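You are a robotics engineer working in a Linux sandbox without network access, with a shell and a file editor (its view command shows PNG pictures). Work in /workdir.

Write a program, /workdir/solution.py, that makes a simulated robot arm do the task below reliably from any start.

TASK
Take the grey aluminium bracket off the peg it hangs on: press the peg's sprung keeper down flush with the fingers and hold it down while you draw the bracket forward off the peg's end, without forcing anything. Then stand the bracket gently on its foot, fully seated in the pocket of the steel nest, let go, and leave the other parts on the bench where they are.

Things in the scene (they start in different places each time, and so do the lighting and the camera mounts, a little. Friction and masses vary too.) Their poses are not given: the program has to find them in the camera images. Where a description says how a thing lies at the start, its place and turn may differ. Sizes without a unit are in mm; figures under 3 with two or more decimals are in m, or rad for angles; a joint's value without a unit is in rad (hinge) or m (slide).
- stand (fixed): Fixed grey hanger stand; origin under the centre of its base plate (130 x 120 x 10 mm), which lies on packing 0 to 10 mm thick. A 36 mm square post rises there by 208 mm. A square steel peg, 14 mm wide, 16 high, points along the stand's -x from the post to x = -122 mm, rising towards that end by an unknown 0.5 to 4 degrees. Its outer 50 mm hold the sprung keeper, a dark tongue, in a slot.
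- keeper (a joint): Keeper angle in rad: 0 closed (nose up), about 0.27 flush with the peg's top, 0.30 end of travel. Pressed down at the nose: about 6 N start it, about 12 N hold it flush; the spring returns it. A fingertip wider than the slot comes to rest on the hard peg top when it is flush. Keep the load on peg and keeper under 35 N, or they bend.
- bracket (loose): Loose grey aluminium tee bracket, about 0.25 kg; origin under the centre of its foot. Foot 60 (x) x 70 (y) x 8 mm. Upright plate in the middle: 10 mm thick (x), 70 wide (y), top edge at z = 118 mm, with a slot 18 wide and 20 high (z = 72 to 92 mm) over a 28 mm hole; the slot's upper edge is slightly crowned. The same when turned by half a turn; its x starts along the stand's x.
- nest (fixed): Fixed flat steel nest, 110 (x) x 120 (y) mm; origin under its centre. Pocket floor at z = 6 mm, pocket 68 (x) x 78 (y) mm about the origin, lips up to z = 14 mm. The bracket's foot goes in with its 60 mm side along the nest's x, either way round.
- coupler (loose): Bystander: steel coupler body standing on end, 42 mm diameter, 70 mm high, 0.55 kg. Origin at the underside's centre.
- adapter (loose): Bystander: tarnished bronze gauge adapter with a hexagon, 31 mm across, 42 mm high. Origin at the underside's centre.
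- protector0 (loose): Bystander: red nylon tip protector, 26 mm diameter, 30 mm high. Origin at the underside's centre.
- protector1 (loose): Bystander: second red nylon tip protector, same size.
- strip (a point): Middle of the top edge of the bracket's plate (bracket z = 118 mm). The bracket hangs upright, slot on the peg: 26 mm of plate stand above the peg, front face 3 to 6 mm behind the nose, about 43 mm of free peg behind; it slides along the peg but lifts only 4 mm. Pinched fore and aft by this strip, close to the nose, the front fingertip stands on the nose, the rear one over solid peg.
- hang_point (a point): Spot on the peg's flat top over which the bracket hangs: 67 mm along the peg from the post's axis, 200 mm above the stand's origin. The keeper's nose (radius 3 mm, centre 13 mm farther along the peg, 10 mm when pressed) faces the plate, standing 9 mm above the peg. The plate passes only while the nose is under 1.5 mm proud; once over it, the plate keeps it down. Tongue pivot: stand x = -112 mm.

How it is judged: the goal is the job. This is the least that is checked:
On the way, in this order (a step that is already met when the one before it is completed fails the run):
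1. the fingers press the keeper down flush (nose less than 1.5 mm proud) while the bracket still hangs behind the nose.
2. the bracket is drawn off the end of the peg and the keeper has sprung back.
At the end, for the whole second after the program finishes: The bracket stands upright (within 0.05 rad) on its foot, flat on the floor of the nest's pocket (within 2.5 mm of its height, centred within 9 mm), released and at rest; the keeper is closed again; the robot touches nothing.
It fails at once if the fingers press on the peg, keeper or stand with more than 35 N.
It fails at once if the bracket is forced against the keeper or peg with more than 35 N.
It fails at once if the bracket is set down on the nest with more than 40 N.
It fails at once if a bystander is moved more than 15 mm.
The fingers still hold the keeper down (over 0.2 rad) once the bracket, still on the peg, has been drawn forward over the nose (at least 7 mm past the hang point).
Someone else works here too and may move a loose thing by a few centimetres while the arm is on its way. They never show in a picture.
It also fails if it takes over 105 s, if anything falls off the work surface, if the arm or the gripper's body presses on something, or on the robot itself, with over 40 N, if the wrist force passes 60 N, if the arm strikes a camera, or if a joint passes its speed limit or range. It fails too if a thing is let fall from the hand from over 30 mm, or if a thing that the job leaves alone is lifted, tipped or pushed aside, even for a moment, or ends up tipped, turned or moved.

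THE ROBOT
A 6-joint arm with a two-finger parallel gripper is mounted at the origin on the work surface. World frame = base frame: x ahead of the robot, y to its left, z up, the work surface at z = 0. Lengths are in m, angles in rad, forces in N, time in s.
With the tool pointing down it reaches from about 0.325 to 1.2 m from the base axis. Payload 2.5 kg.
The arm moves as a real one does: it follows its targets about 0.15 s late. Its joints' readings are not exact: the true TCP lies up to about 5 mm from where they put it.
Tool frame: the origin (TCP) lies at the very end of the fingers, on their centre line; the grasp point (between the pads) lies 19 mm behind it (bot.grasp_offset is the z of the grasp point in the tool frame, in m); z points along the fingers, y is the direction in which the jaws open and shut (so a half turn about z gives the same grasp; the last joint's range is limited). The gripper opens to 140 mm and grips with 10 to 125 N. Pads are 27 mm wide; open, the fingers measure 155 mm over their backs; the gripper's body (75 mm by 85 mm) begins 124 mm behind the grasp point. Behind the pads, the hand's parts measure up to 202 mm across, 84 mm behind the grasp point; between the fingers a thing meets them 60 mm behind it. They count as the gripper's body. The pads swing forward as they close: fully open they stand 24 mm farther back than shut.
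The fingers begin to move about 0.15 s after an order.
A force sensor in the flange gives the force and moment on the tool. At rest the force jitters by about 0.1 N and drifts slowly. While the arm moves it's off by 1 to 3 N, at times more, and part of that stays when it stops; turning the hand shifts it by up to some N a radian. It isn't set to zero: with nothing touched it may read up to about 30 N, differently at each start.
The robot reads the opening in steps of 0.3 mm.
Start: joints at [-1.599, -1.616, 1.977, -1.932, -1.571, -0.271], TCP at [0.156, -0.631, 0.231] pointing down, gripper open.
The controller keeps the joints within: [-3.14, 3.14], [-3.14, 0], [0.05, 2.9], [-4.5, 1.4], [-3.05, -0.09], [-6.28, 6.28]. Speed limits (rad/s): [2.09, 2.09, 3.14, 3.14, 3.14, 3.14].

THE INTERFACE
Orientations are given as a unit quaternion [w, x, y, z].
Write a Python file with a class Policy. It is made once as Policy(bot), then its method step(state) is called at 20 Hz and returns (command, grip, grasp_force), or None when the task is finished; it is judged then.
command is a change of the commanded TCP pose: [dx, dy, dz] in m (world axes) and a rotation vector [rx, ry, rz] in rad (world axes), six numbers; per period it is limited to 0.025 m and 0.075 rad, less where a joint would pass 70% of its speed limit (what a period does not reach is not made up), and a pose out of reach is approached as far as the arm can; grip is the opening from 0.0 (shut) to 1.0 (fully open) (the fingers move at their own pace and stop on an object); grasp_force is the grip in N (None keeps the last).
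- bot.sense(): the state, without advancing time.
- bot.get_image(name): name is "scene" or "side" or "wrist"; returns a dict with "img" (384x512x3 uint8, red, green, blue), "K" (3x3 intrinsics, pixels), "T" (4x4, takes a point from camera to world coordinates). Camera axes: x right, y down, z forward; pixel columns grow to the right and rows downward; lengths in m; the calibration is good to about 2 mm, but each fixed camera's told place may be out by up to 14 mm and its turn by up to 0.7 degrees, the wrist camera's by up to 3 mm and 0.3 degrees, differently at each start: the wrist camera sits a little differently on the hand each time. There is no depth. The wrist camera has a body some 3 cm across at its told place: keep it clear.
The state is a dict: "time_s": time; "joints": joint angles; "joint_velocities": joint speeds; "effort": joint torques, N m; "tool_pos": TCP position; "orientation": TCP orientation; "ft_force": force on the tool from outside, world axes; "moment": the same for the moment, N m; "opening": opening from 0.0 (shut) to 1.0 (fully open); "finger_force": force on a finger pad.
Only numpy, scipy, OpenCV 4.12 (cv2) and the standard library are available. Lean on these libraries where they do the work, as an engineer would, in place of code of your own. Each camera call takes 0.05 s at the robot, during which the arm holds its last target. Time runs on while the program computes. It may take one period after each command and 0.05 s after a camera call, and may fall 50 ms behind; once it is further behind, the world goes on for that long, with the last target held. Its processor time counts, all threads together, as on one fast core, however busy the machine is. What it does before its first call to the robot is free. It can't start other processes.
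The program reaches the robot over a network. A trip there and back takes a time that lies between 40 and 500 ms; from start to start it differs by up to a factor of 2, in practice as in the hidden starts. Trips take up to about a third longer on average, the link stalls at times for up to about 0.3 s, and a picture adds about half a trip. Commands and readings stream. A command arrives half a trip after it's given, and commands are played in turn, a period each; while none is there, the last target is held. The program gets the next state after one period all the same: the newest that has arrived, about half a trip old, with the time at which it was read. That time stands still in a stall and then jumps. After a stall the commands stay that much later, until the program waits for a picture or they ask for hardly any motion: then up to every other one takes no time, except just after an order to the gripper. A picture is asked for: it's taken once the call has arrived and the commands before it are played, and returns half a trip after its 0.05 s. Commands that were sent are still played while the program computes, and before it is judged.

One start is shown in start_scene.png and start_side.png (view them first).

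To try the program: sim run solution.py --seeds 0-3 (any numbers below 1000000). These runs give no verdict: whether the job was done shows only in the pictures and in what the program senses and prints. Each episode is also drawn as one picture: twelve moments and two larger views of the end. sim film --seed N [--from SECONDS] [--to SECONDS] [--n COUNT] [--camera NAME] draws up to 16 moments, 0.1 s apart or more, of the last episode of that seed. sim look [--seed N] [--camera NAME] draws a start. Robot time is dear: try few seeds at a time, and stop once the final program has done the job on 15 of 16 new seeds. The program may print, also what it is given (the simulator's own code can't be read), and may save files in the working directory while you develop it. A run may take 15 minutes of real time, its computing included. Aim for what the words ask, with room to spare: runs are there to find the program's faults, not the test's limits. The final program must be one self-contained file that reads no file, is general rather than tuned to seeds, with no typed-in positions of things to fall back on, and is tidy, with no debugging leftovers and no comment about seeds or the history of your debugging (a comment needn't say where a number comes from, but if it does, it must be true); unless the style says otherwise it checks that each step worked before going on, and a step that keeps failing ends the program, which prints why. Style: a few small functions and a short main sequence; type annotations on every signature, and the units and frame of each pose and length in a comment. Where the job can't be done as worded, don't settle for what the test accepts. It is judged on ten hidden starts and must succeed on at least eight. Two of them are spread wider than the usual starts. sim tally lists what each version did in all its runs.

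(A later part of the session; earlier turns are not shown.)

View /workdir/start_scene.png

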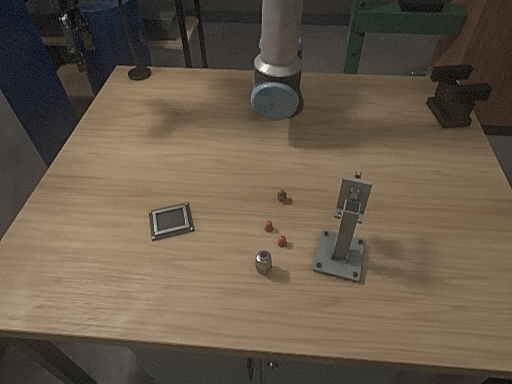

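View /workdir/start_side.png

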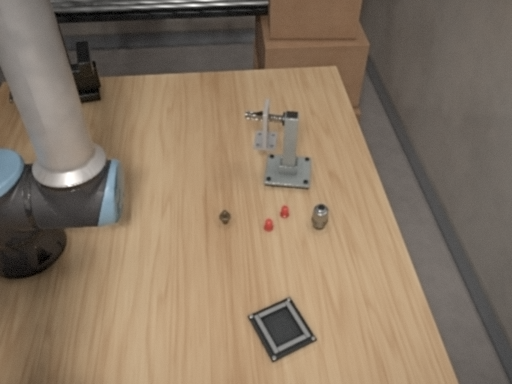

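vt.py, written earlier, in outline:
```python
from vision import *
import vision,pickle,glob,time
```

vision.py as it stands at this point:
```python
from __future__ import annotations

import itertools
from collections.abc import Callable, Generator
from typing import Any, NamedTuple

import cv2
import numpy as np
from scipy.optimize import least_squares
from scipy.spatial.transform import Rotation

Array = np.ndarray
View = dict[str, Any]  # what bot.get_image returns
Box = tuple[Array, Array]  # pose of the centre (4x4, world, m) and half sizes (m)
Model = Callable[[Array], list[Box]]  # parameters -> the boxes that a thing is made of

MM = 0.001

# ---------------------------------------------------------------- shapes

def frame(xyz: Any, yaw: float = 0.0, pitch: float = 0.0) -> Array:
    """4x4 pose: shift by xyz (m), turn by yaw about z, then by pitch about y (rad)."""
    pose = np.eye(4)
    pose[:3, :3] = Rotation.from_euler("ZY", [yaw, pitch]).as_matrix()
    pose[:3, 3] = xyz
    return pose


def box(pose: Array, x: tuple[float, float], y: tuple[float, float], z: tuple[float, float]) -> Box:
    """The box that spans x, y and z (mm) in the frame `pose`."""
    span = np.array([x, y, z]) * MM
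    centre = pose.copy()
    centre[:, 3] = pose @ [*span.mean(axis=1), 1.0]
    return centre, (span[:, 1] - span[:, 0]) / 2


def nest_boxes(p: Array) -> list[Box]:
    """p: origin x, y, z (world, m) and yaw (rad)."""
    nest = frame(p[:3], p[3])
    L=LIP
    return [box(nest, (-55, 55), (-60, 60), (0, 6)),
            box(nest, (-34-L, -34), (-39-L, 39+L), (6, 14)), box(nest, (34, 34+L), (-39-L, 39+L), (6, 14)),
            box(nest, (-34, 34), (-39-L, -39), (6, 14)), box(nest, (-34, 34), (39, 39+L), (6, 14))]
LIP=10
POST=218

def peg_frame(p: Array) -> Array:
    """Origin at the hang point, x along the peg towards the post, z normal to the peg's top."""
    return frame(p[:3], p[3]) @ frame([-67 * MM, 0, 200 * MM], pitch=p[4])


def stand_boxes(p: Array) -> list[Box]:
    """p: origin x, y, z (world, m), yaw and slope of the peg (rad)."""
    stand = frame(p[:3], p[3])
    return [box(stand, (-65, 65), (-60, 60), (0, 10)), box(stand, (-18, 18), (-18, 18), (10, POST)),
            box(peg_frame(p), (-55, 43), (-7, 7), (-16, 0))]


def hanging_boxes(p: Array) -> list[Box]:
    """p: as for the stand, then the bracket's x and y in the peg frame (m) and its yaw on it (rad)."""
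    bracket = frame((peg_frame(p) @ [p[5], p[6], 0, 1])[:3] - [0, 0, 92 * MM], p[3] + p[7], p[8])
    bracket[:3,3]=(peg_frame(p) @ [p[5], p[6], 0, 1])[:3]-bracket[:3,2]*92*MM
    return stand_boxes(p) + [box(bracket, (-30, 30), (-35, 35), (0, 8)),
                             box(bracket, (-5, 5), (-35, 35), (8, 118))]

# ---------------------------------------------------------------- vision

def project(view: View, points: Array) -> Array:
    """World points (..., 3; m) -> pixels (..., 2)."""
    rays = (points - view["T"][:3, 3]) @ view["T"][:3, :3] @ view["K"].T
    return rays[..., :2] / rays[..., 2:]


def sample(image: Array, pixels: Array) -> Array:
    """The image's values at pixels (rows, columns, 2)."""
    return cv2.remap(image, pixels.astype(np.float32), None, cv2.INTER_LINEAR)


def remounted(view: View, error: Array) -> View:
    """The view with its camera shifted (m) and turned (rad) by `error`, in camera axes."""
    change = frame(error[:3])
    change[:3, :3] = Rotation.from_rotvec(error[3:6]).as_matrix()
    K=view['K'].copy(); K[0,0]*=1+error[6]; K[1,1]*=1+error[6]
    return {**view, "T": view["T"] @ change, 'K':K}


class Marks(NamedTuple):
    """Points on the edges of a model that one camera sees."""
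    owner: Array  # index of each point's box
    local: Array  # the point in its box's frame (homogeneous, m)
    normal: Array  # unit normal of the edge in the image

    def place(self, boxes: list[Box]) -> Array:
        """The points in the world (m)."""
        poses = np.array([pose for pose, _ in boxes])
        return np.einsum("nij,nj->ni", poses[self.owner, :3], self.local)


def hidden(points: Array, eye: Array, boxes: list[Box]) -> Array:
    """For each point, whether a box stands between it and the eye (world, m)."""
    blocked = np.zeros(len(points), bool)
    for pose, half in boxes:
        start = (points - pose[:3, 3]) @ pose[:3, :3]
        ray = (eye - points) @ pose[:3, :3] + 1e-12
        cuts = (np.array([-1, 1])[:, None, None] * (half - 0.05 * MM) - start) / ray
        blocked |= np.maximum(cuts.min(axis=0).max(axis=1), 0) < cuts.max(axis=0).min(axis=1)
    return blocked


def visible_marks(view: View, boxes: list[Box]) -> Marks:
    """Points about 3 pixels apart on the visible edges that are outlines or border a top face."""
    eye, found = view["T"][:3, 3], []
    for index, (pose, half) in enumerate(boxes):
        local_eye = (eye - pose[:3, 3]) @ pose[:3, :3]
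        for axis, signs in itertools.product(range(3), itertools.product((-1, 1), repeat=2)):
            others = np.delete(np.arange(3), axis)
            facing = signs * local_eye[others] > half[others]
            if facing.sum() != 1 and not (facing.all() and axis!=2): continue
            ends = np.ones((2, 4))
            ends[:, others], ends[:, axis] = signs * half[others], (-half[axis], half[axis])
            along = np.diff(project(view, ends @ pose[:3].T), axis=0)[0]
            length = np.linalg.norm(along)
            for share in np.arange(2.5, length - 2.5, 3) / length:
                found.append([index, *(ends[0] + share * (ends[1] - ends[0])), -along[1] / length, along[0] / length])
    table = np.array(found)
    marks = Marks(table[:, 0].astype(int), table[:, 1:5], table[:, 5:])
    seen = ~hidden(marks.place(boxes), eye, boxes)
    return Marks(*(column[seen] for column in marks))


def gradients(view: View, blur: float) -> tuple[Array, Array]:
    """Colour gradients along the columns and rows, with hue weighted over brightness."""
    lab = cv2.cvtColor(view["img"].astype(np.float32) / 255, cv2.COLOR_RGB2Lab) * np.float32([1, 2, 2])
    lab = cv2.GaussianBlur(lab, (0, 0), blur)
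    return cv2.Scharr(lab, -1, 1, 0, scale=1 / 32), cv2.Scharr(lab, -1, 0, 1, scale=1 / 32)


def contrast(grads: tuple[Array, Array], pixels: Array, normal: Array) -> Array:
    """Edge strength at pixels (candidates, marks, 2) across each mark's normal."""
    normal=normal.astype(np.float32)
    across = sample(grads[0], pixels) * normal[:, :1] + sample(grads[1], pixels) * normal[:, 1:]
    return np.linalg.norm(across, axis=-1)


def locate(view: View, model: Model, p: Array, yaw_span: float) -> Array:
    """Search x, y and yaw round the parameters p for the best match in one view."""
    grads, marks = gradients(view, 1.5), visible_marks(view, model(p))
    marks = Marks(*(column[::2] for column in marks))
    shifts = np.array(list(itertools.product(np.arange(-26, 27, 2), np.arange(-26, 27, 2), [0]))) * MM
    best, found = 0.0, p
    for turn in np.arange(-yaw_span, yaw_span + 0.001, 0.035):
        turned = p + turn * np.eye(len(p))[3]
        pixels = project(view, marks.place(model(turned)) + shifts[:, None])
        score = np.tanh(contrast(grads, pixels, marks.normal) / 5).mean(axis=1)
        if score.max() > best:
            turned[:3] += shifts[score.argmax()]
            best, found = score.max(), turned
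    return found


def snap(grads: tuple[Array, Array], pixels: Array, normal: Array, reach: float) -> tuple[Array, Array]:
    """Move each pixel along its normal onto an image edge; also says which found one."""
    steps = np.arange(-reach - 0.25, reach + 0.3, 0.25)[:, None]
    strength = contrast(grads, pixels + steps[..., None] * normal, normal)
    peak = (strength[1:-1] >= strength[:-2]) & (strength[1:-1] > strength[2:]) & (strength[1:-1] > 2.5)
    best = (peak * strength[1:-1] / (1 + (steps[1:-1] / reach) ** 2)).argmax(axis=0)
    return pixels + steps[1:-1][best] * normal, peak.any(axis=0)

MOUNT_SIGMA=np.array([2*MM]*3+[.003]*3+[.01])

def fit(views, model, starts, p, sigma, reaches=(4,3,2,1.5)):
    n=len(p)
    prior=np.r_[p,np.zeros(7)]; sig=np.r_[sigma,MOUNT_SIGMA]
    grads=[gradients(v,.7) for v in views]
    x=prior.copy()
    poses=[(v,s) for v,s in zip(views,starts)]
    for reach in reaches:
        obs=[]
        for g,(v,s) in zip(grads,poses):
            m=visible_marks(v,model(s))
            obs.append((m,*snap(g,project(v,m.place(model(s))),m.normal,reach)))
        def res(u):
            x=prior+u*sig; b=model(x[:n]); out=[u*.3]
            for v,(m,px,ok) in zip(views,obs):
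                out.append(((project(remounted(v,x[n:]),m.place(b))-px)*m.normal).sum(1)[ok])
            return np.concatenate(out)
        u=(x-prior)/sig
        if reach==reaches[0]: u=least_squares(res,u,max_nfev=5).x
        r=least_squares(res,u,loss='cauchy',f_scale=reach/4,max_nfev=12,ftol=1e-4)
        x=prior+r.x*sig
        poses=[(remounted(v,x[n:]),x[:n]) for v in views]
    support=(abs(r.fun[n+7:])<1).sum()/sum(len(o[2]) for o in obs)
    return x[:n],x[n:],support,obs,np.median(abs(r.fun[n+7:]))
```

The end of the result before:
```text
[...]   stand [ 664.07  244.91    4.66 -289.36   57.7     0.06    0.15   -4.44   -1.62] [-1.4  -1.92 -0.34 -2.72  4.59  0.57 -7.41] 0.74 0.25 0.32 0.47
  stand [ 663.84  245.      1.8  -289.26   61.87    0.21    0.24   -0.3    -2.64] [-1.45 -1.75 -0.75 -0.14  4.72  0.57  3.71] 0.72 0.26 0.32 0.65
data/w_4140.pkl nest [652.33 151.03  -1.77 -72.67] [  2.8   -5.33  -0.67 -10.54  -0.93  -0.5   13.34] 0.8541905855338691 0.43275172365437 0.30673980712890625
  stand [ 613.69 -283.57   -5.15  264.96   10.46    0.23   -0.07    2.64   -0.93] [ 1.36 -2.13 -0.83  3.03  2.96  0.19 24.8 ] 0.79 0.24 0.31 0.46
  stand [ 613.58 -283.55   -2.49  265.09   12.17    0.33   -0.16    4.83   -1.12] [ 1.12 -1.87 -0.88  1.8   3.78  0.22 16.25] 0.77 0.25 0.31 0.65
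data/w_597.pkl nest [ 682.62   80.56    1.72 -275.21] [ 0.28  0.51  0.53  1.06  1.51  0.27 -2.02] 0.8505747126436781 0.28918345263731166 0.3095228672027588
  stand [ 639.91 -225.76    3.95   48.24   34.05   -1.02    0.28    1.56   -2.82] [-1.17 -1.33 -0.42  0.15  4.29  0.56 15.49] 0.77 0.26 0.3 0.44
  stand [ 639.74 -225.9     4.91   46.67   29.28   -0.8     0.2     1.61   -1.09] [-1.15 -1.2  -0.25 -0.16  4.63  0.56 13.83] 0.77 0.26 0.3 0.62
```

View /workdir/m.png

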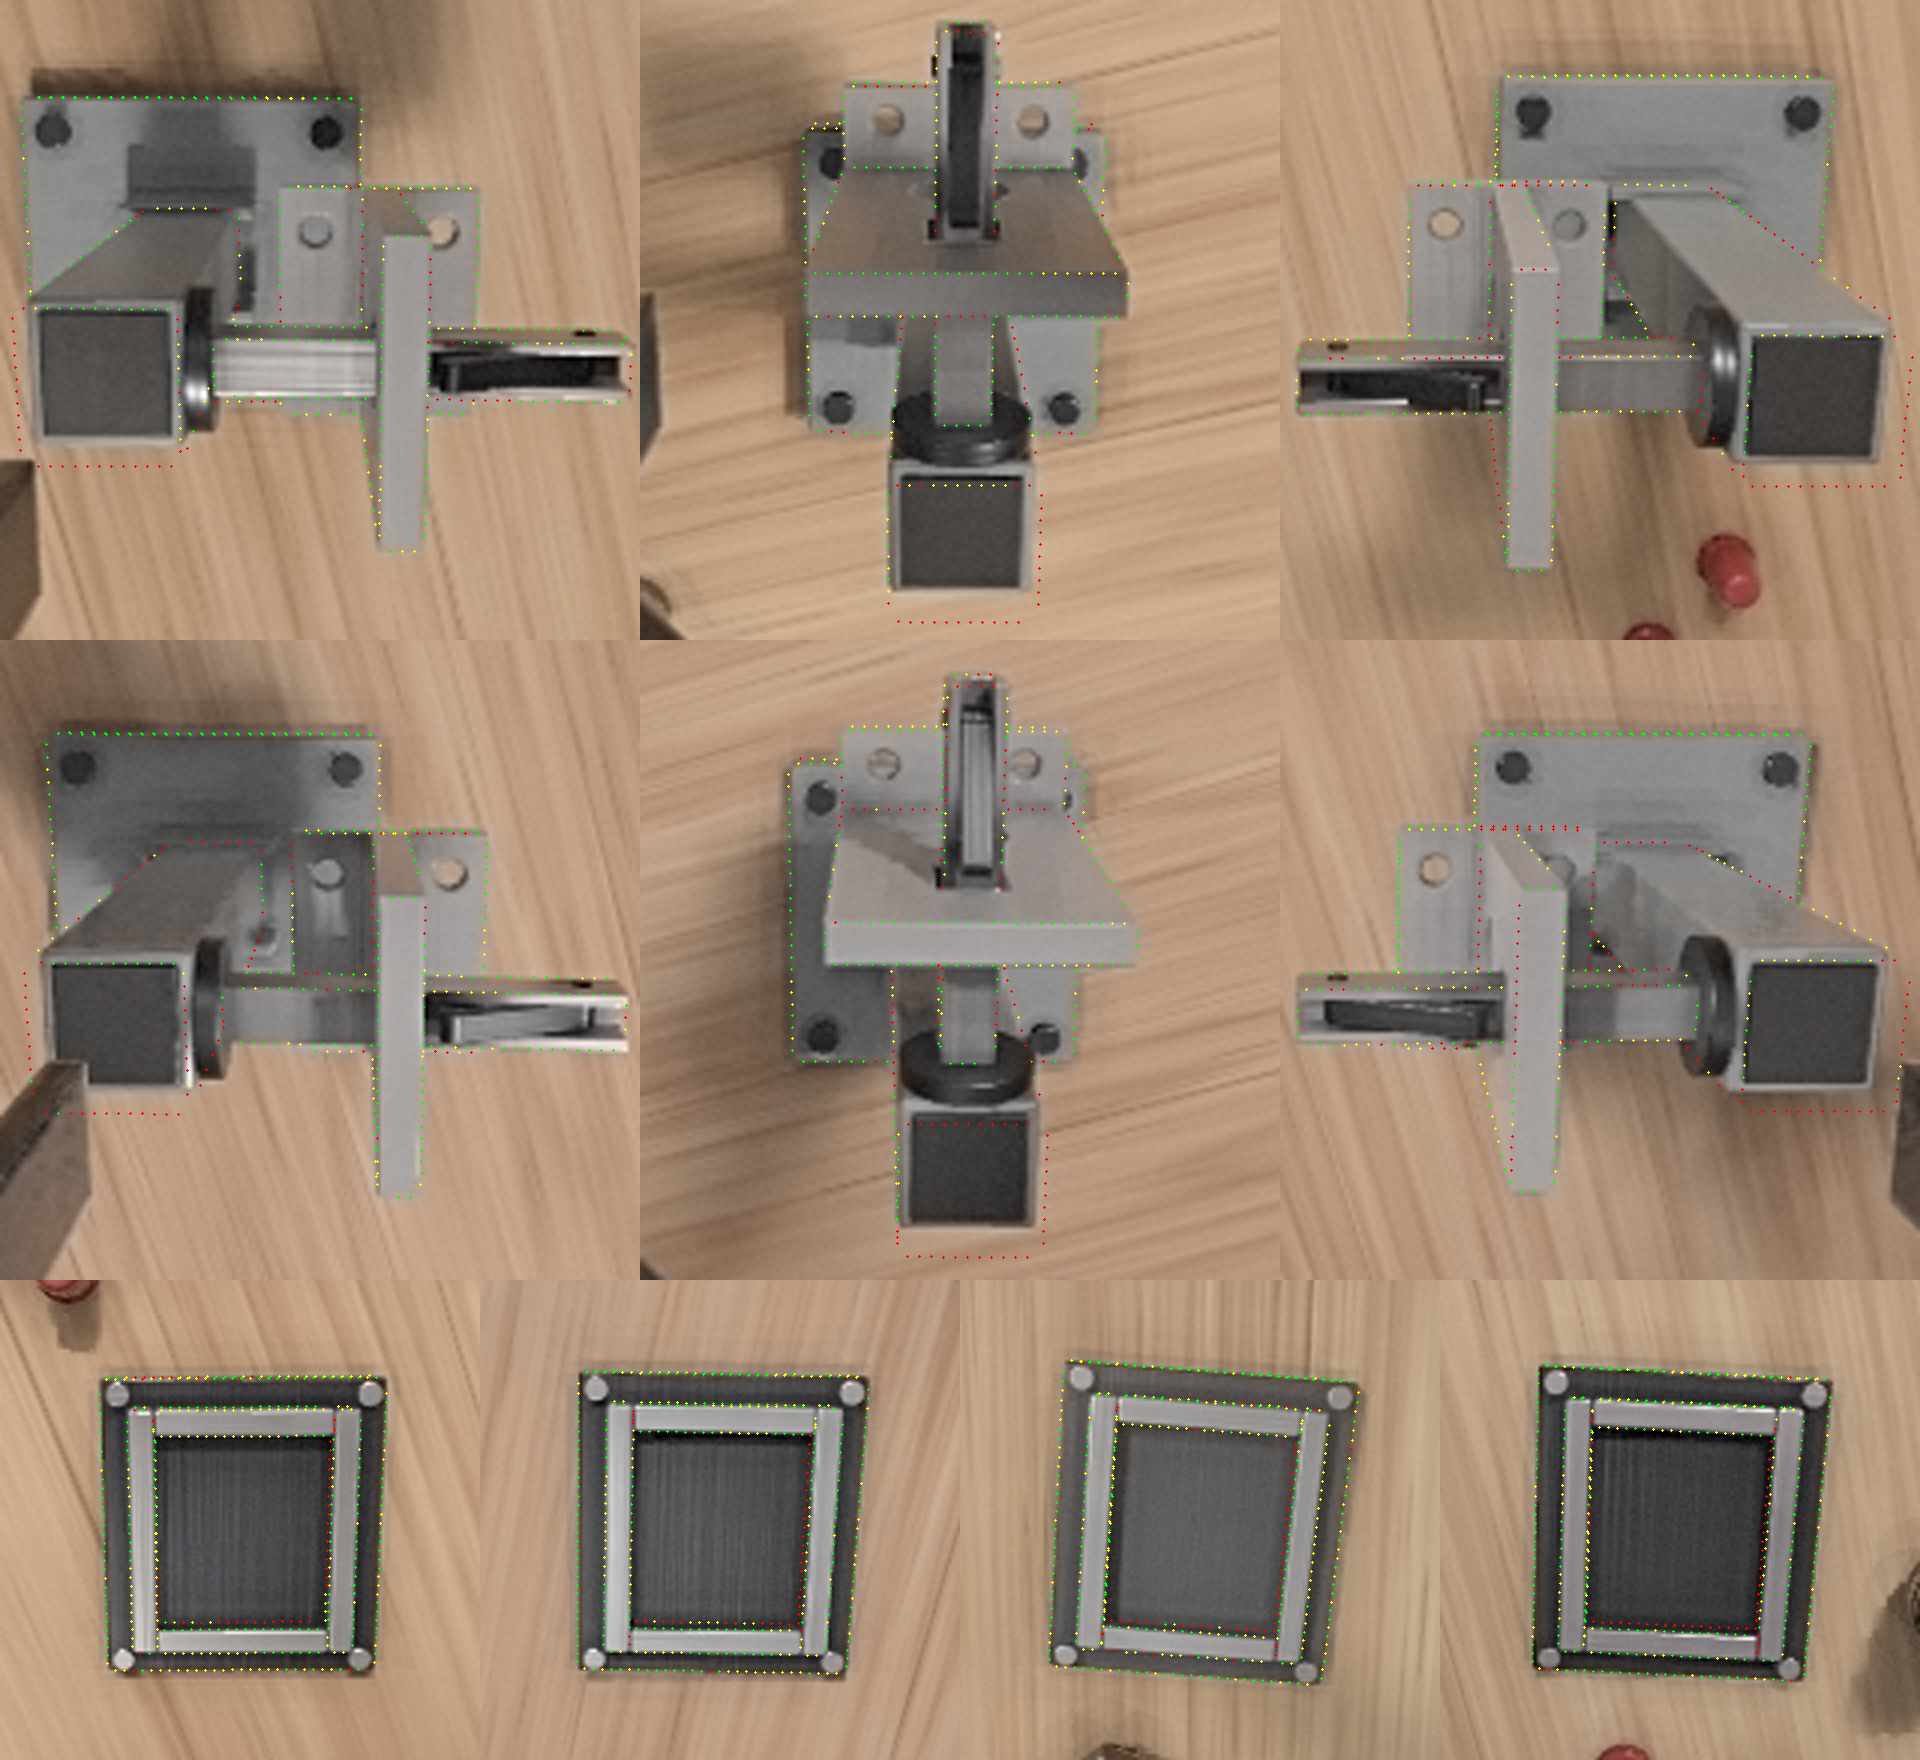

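```bash
cd /workdir; python3 - <<'E'
s=open('vision.py').read()
s=s.replace("POST=218","POST=208\nCAP=16")
s=s.replace("            box(peg_frame(p), (-55, 43)","            box(stand, (-CAP, CAP), (-CAP, CAP), (208, 208.5)),\n            box(peg_frame(p), (-55, 43)")
a=s.index("    L=LIP"); b=s.index("LIP=10")
s=s[:a]+'''    return [box(nest, (-55, 55), (-60, 60), (0, 6)),
            box(nest, (-44, 44), (-49, 49), (14, 14)), box(nest, (-34, 34), (-39, 39), (14, 14))]
'''+s[b:]
s=s.replace("if facing.sum() != 1 and not (facing.all() and axis!=2): continue","if facing.sum() != 1 and not (facing.all() and axis!=2 and half[2]>6*MM): continue")
s=s.replace("(half - 0.05 * MM)","np.maximum(half - 0.05 * MM,0)")
open('vision.py','w').write(s)
E
OMP_NUM_THREADS=1 python3 vt.py
```

View /workdir/m.png

```text
data/w_13800.pkl nest [ 609.51 -118.51    0.56 -361.57] [-1.16  2.31  0.45 11.52  1.8   0.58 -3.72] 0.9670510708401977 0.2580166937239883 0.36643004417419434
  stand [ 623.43  191.28    1.29 -249.67   45.45   -1.14    0.18    6.96   -3.79] [-0.94 -4.98 -0.75 -3.52  0.04  0.11 11.33] 0.76 0.34 0.35 0.5
  stand [ 622.73  191.61    4.16 -248.73   36.93   -0.38   -0.09    3.87   -2.46] [-0.51 -3.93 -0.41 -2.11 -0.69 -0.12  9.43] 0.78 0.36 0.35 0.72
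data/w_16044.pkl nest [ 682.2  -177.82    1.21  181.01] [ 0.27  0.37  0.39  5.27 -0.36 -0.11 -2.95] 0.9737274220032841 0.2527135326317581 0.2687032222747803
  stand [ 664.4   244.97   -5.58 -288.87   65.37    0.03   -0.09   -8.81   -2.04] [-2.3  -4.   -0.78 -1.94  6.16  0.57 13.68] 0.74 0.28 0.33 0.48
  stand [ 664.29  244.92   -5.87 -289.18   63.84    0.01   -0.02   -2.54   -3.51] [-2.17 -3.81 -0.78 -0.85  6.01  0.57 16.78] 0.74 0.32 0.33 0.66
data/w_4140.pkl nest [652.3  151.17  -1.64 -72.23] [ 2.48 -3.42 -0.72 -5.2  -0.2  -0.33 11.03] 0.9575163398692811 0.2711890883588402 0.24547815322875977
  stand [ 614.4  -283.26   -4.85  265.85    5.97   -0.55   -0.05    2.83   -1.34] [ 1.35 -2.85 -0.84  0.86  2.78  0.17 18.  ] 0.78 0.26 0.31 0.46
  stand [ 614.17 -283.41   -4.56  264.71   10.12   -0.25   -0.17    4.65   -1.57] [ 0.91 -2.99 -0.85 -0.02  4.18  0.23 16.31] 0.78 0.27 0.31 0.64
data/w_597.pkl nest [ 682.61   80.59    1.67 -275.05] [-0.6   1.26  0.67  3.02  3.78  0.59 -2.6 ] 0.9672131147540983 0.25359438065941486 0.2394113540649414
  stand [ 640.22 -225.92    3.93   46.94   29.12   -1.33    0.4     2.73   -3.27] [-1.31 -1.59 -0.45 -0.43  4.63  0.57 12.67] 0.78 0.31 0.28 0.44
  stand [ 640.3  -225.99    4.87   45.85   31.48   -1.36    0.32    3.68   -1.02] [-1.1  -1.5  -0.28 -0.99  4.33  0.55  9.76] 0.78 0.29 0.28 0.64
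```

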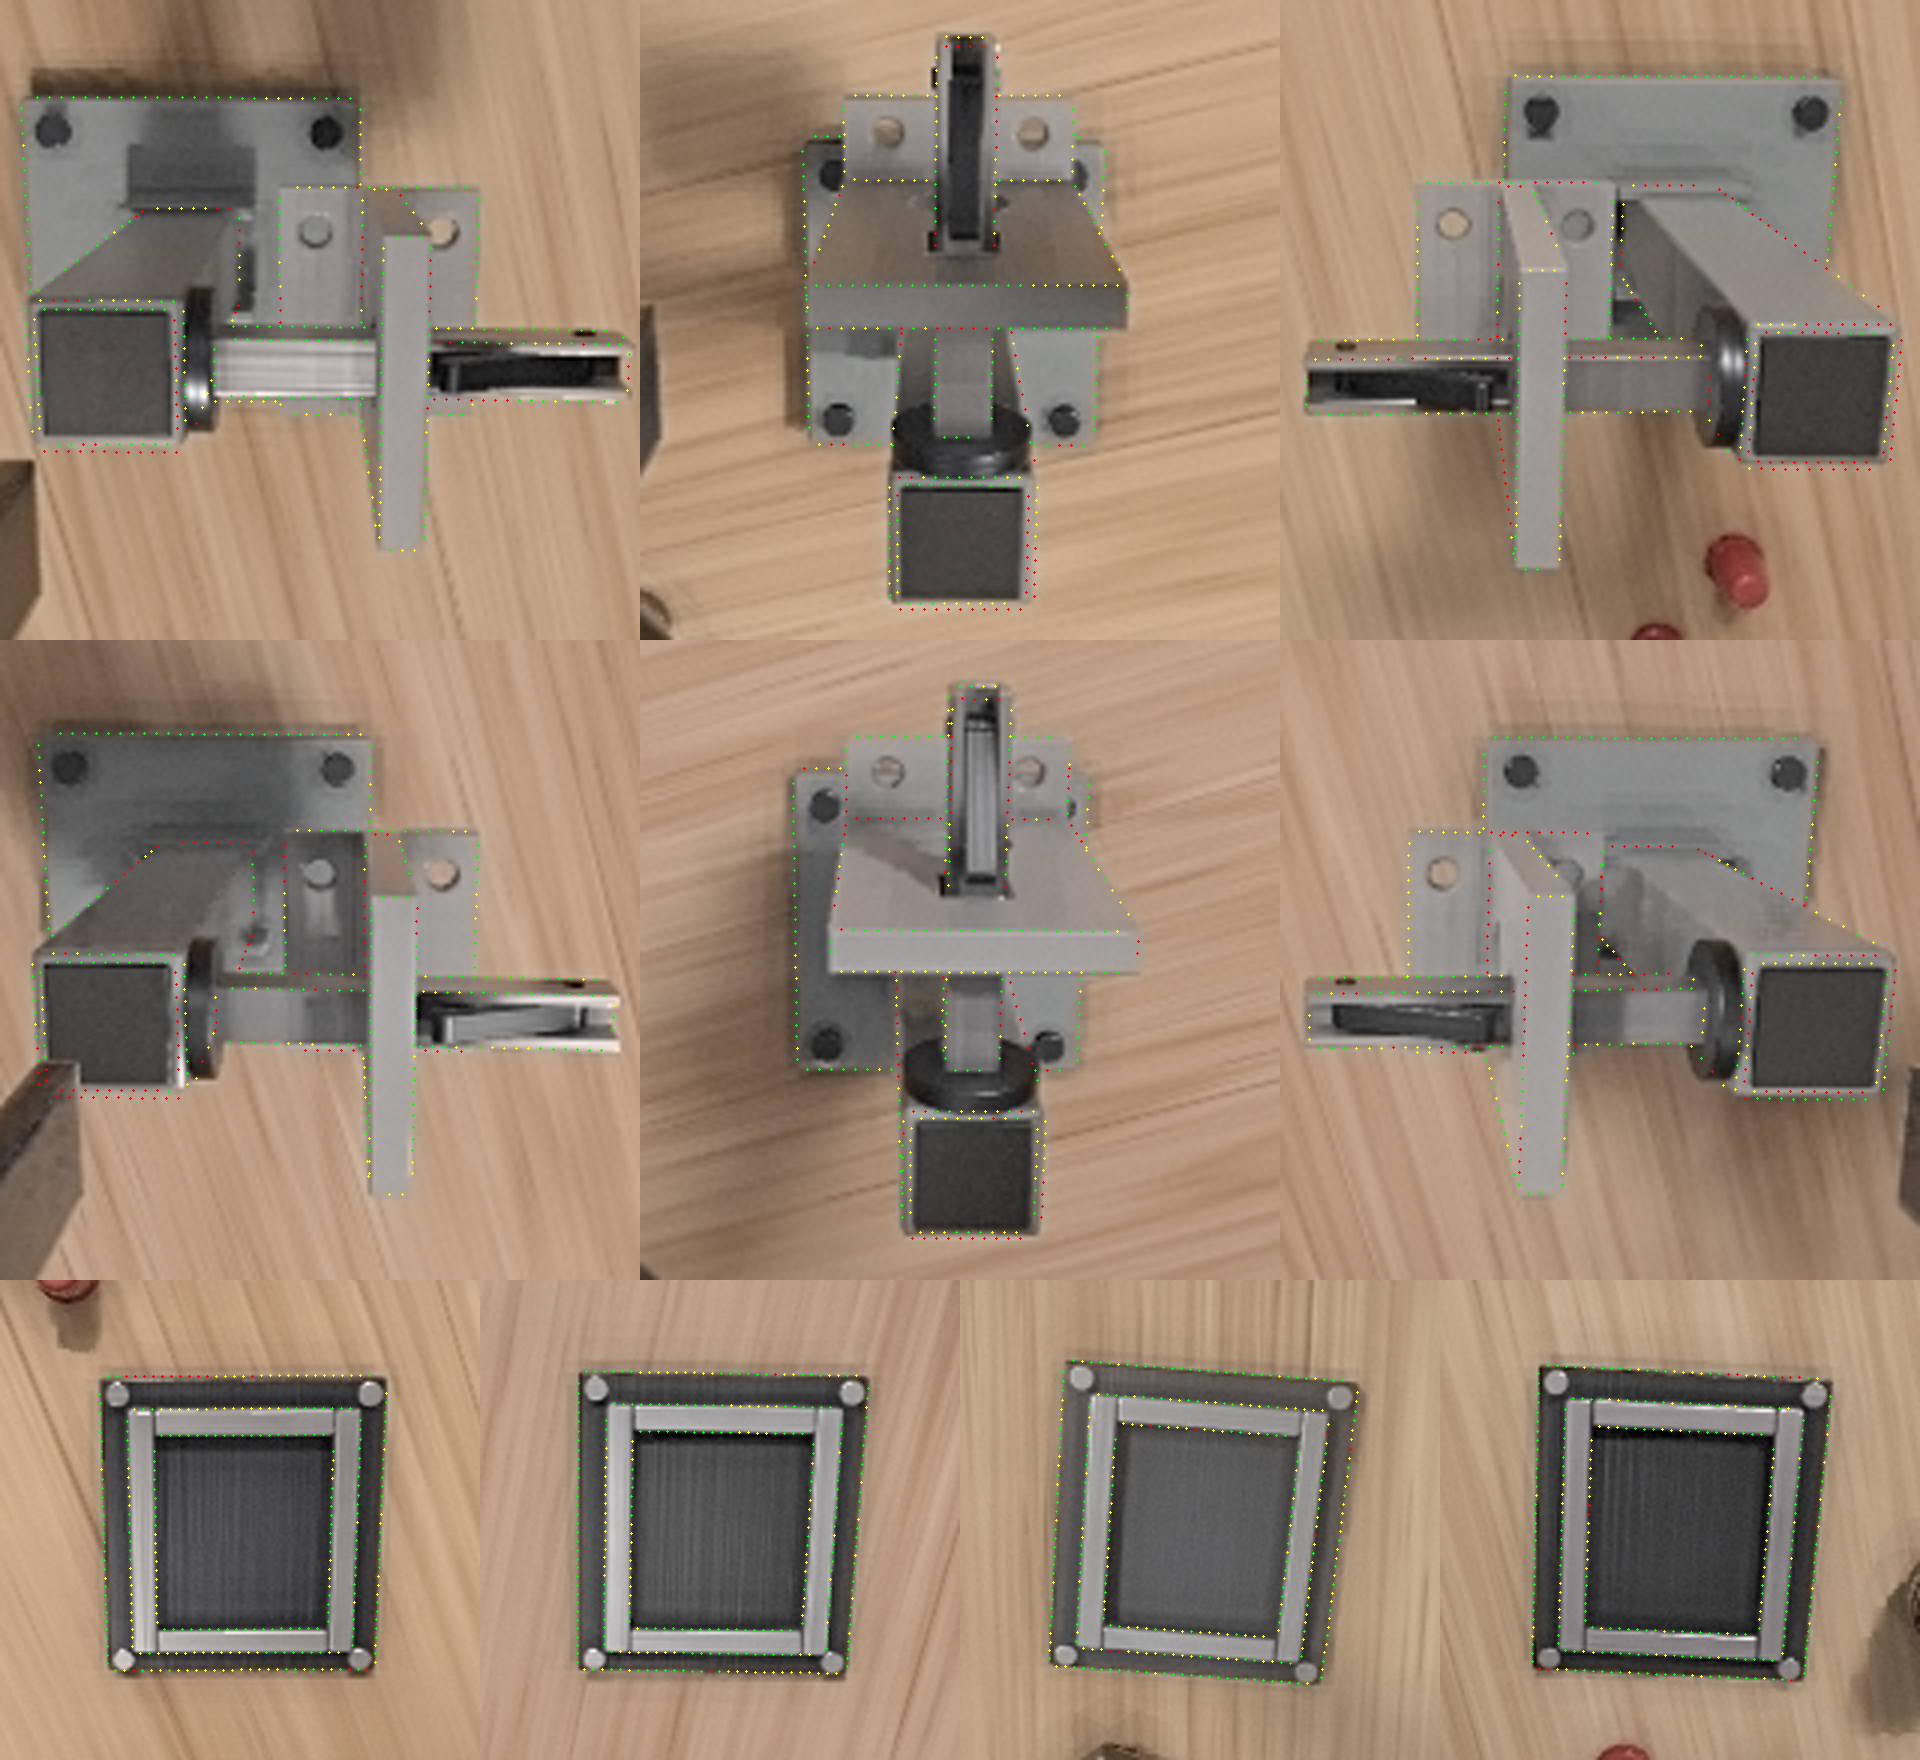

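```bash
cd /workdir; cat > vt2.py <<'E'
from vt import *
def model(p):
    b=hanging_boxes(p); st=frame(p[:3],p[3]); q=p[9:]*1000
    b[1]=box(st,(-18,18),(-18,18),(10,q[0]))
    b[2]=box(st,(-q[2],q[2]),(-q[2],q[2]),(q[1],q[1]))
    b[3]=box(peg_frame(p),(-55,43),(-7,7),(-16,0))
    return b
import scipy.optimize
V0=None
for f in sorted(glob.glob('data/w_*')):
    D=pickle.load(open(f,'rb')); s=D['coarse'][-1]; V=D['stand'][:3]
    out=[]
    for post,cap,cz in [(208,16,.5),(206,15.5,0),(204,15,0),(204,15.5,0),(204,16,0),(203,15.5,1),(202,15.5,1),(202,15.5,0),(200,15.5,0)]:
        M=lambda p:model(np.r_[p,post/1000,(post+cz)/1000,cap/1000])
        p=np.array([*s[1],.005,s[2],.04,0,0,0,0]); st=[locate(v,M,p,.14) for v in V]
        p,e,sup,ob,med=fit(V,M,st,np.mean(st,0),np.array([.02,.02,.005,.1,.02,.003,.002,.03,.03]))
        print(post,cap,cz,p*1000,e*1000,round(sup,3),round(med,3))
    print()
E
OMP_NUM_THREADS=1 python3 vt2.py
```

```text
208 16 0.5 [ 622.81  191.52    4.04 -249.44   40.02   -0.47   -0.07    4.13   -2.1 ] [-0.46 -3.96 -0.43 -2.25 -0.89 -0.17  8.83] 0.771 0.392
206 15.5 0 [ 623.09  191.39    8.28 -250.6    41.22   -0.8    -0.01    5.99   -2.67] [-0.05 -2.83  0.13 -1.9  -1.98 -0.42 -2.1 ] 0.825 0.281
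204 15 0 [ 623.15  191.51   11.52 -250.22   36.26   -0.86   -0.11    5.6    -2.14] [ 0.04 -1.93  0.23 -1.61 -2.08 -0.44 -9.26] 0.812 0.278
204 15.5 0 [ 623.23  191.42   11.87 -250.52   36.72   -0.97   -0.07    5.98   -2.59] [  0.1   -1.95   0.23  -1.85  -2.27  -0.47 -10.4 ] 0.825 0.296
204 16 0 [ 622.77  191.55    8.94 -250.31   37.53   -0.45   -0.09    5.02   -2.15] [-0.04 -2.47  0.17 -1.34 -1.78 -0.39 -2.49] 0.778 0.301
203 15.5 1 [ 623.29  191.49   12.33 -249.95   37.2    -1.     -0.09    4.72   -2.72] [  0.11  -1.9    0.23  -2.    -2.22  -0.47 -11.38] 0.826 0.292
202 15.5 1 [ 623.31  191.55   14.64 -249.66   32.24   -1.01   -0.16    4.9    -2.98] [  0.2   -1.33   0.23  -1.86  -2.36  -0.48 -16.18] 0.807 0.294
202 15.5 0 [ 623.32  191.61   14.53 -249.32   35.17   -1.01   -0.21    4.81   -2.6 ] [  0.23  -1.2    0.25  -1.61  -2.46  -0.49 -16.05] 0.794 0.285
200 15.5 0 [ 623.49  191.51   17.01 -250.41   32.57   -1.21   -0.18    5.32   -2.51] [  0.39  -0.45   0.32  -1.09  -2.81  -0.52 -21.91] 0.756 0.287

208 16 0.5 [ 664.33  244.86   -5.63 -289.8    65.56   -0.03   -0.01   -3.2    -3.74] [-2.12 -3.68 -0.79 -0.69  5.86  0.57 16.27] 0.75 0.33
206 15.5 0 [ 664.44  244.92    0.58 -288.53   66.39   -0.21    0.19   -2.05   -5.44] [-1.69 -2.26 -0.87 -0.71  5.02  0.58  2.83] 0.779 0.274
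204 15 0 [ 664.37  244.89    4.72 -288.62   61.53   -0.26    0.19   -2.68   -6.57] [-1.32 -1.26 -0.28 -0.44  4.17  0.59 -6.3 ] 0.768 0.284
204 15.5 0 [ 664.39  244.99    4.22 -287.64   62.22   -0.23    0.15   -3.55   -7.43] [-1.39 -1.43 -0.39 -0.64  4.38  0.58 -5.25] 0.761 0.282
204 16 0 [ 664.36  245.01    2.51 -287.72   66.47   -0.16    0.22   -2.68   -5.36] [-1.55 -1.61 -0.66 -0.13  4.88  0.58 -0.66] 0.75 0.271
203 15.5 1 [ 664.49  244.92    4.58 -287.95   60.58   -0.37    0.17   -3.59   -7.26] [-1.3  -1.26 -0.31 -0.24  4.18  0.59 -5.56] 0.752 0.276
202 15.5 1 [ 664.63  244.85    5.43 -288.25   58.65   -0.55    0.15   -3.35   -7.49] [-1.23 -1.07 -0.14 -0.29  3.9   0.59 -7.62] 0.75 0.323
202 15.5 0 [ 664.66  244.88    6.08 -287.91   61.69   -0.56    0.11   -4.21   -7.94] [-1.18 -0.83 -0.   -0.16  3.82  0.59 -9.62] 0.741 0.297
200 15.5 0 [ 664.99  244.97    7.2  -286.26   70.94   -0.85    0.04   -4.69   -7.19] [ -1.2   -0.56   0.2   -0.65   4.03   0.61 -13.84] 0.699 0.305

208 16 0.5 [ 614.12 -283.4    -4.1   264.97   10.78   -0.19   -0.19    4.45   -1.38] [ 0.89 -2.8  -0.86  0.17  4.25  0.23 15.26] 0.78 0.263
206 15.5 0 [ 614.23 -283.26   -0.99  266.05   11.44   -0.39   -0.2     3.06   -2.04] [ 1.1  -1.98 -0.9   0.62  3.86  0.21  8.98] 0.812 0.254
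204 15 0 [ 614.15 -283.36    1.53  265.43   12.85   -0.32   -0.09    3.77   -2.46] [ 1.32 -1.15 -0.71  1.38  3.37  0.2   4.24] 0.78 0.259
204 15.5 0 [ 614.25 -283.39    1.93  264.73    7.85   -0.43   -0.09    4.86   -2.74] [ 1.36 -1.3  -0.7   0.75  3.24  0.19  2.87] 0.793 0.261
204 16 0 [ 614.2  -283.42    1.08  264.75   12.54   -0.35   -0.08    4.41   -2.35] [ 1.34 -1.27 -0.77  1.33  3.26  0.2   5.42] 0.758 0.259
203 15.5 1 [ 614.38 -283.44    3.24  264.24    6.24   -0.57   -0.03    5.39   -3.26] [ 1.53 -0.85 -0.46  1.2   2.71  0.18  0.37] 0.778 0.268
202 15.5 1 [ 614.45 -283.53    4.89  263.27    7.32   -0.61   -0.04    5.89   -3.55] [ 1.68 -0.14 -0.05  2.15  2.32  0.18 -3.35] 0.765 0.299
202 15.5 0 [ 614.57 -283.43    5.02  263.96    8.96   -0.76   -0.04    5.23   -3.27] [ 1.62 -0.23 -0.05  1.68  2.59  0.2  -4.67] 0.754 0.342
200 15.5 0 [ 614.59 -283.31    5.94  264.91   19.85   -0.79   -0.12    3.38   -3.2 ] [ 1.68  0.75  0.32  3.8   2.49  0.23 -6.07] 0.748 0.297

208 16 0.5 [ 640.21 -225.95    4.74   46.28   31.54   -1.27    0.29    3.42   -1.09] [-1.12 -1.41 -0.3  -0.6   4.43  0.56 10.92] 0.78 0.276
206 15.5 0 [ 640.32 -225.89    9.42   46.74   28.84   -1.4     0.22    2.46   -1.75] [-0.89 -0.33  0.42 -0.5   4.    0.57 -0.93] 0.786 0.262
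204 15 0 [ 640.43 -225.91   11.63   46.09   27.37   -1.51    0.17    2.17   -1.88] [-0.7   0.27  0.61 -0.33  3.62  0.58 -6.59] 0.774 0.263
204 15.5 0 [ 640.57 -225.93   11.78   46.48   31.53   -1.7     0.2     1.59   -1.72] [-0.86  0.08  0.55 -0.96  3.93  0.59 -7.68] 0.778 0.267
204 16 0 [ 640.45 -225.96   10.37   45.81   28.29   -1.53    0.23    3.4    -1.47] [-0.78 -0.16  0.49 -0.73  3.75  0.57 -4.06] 0.766 0.281
203 15.5 1 [ 640.56 -225.93   11.69   46.58   30.63   -1.68    0.24    1.26   -1.79] [-0.8   0.05  0.55 -0.98  3.78  0.58 -7.35] 0.785 0.269
202 15.5 1 [ 640.61 -225.95   13.3    45.87   28.19   -1.74    0.13    2.58   -2.11] [ -0.76   0.49   0.65  -0.81   3.69   0.6  -11.15] 0.76 0.26
202 15.5 0 [ 640.59 -225.95   13.33   45.59   29.43   -1.69    0.13    2.92   -1.93] [ -0.72   0.56   0.66  -0.77   3.55   0.61 -11.33] 0.754 0.264
200 15.5 0 [ 640.73 -225.97   17.65   44.83   23.05   -1.82    0.03    2.17   -2.31] [ -0.48   1.86   0.76   0.19   3.04   0.59 -20.65] 0.76 0.268
```

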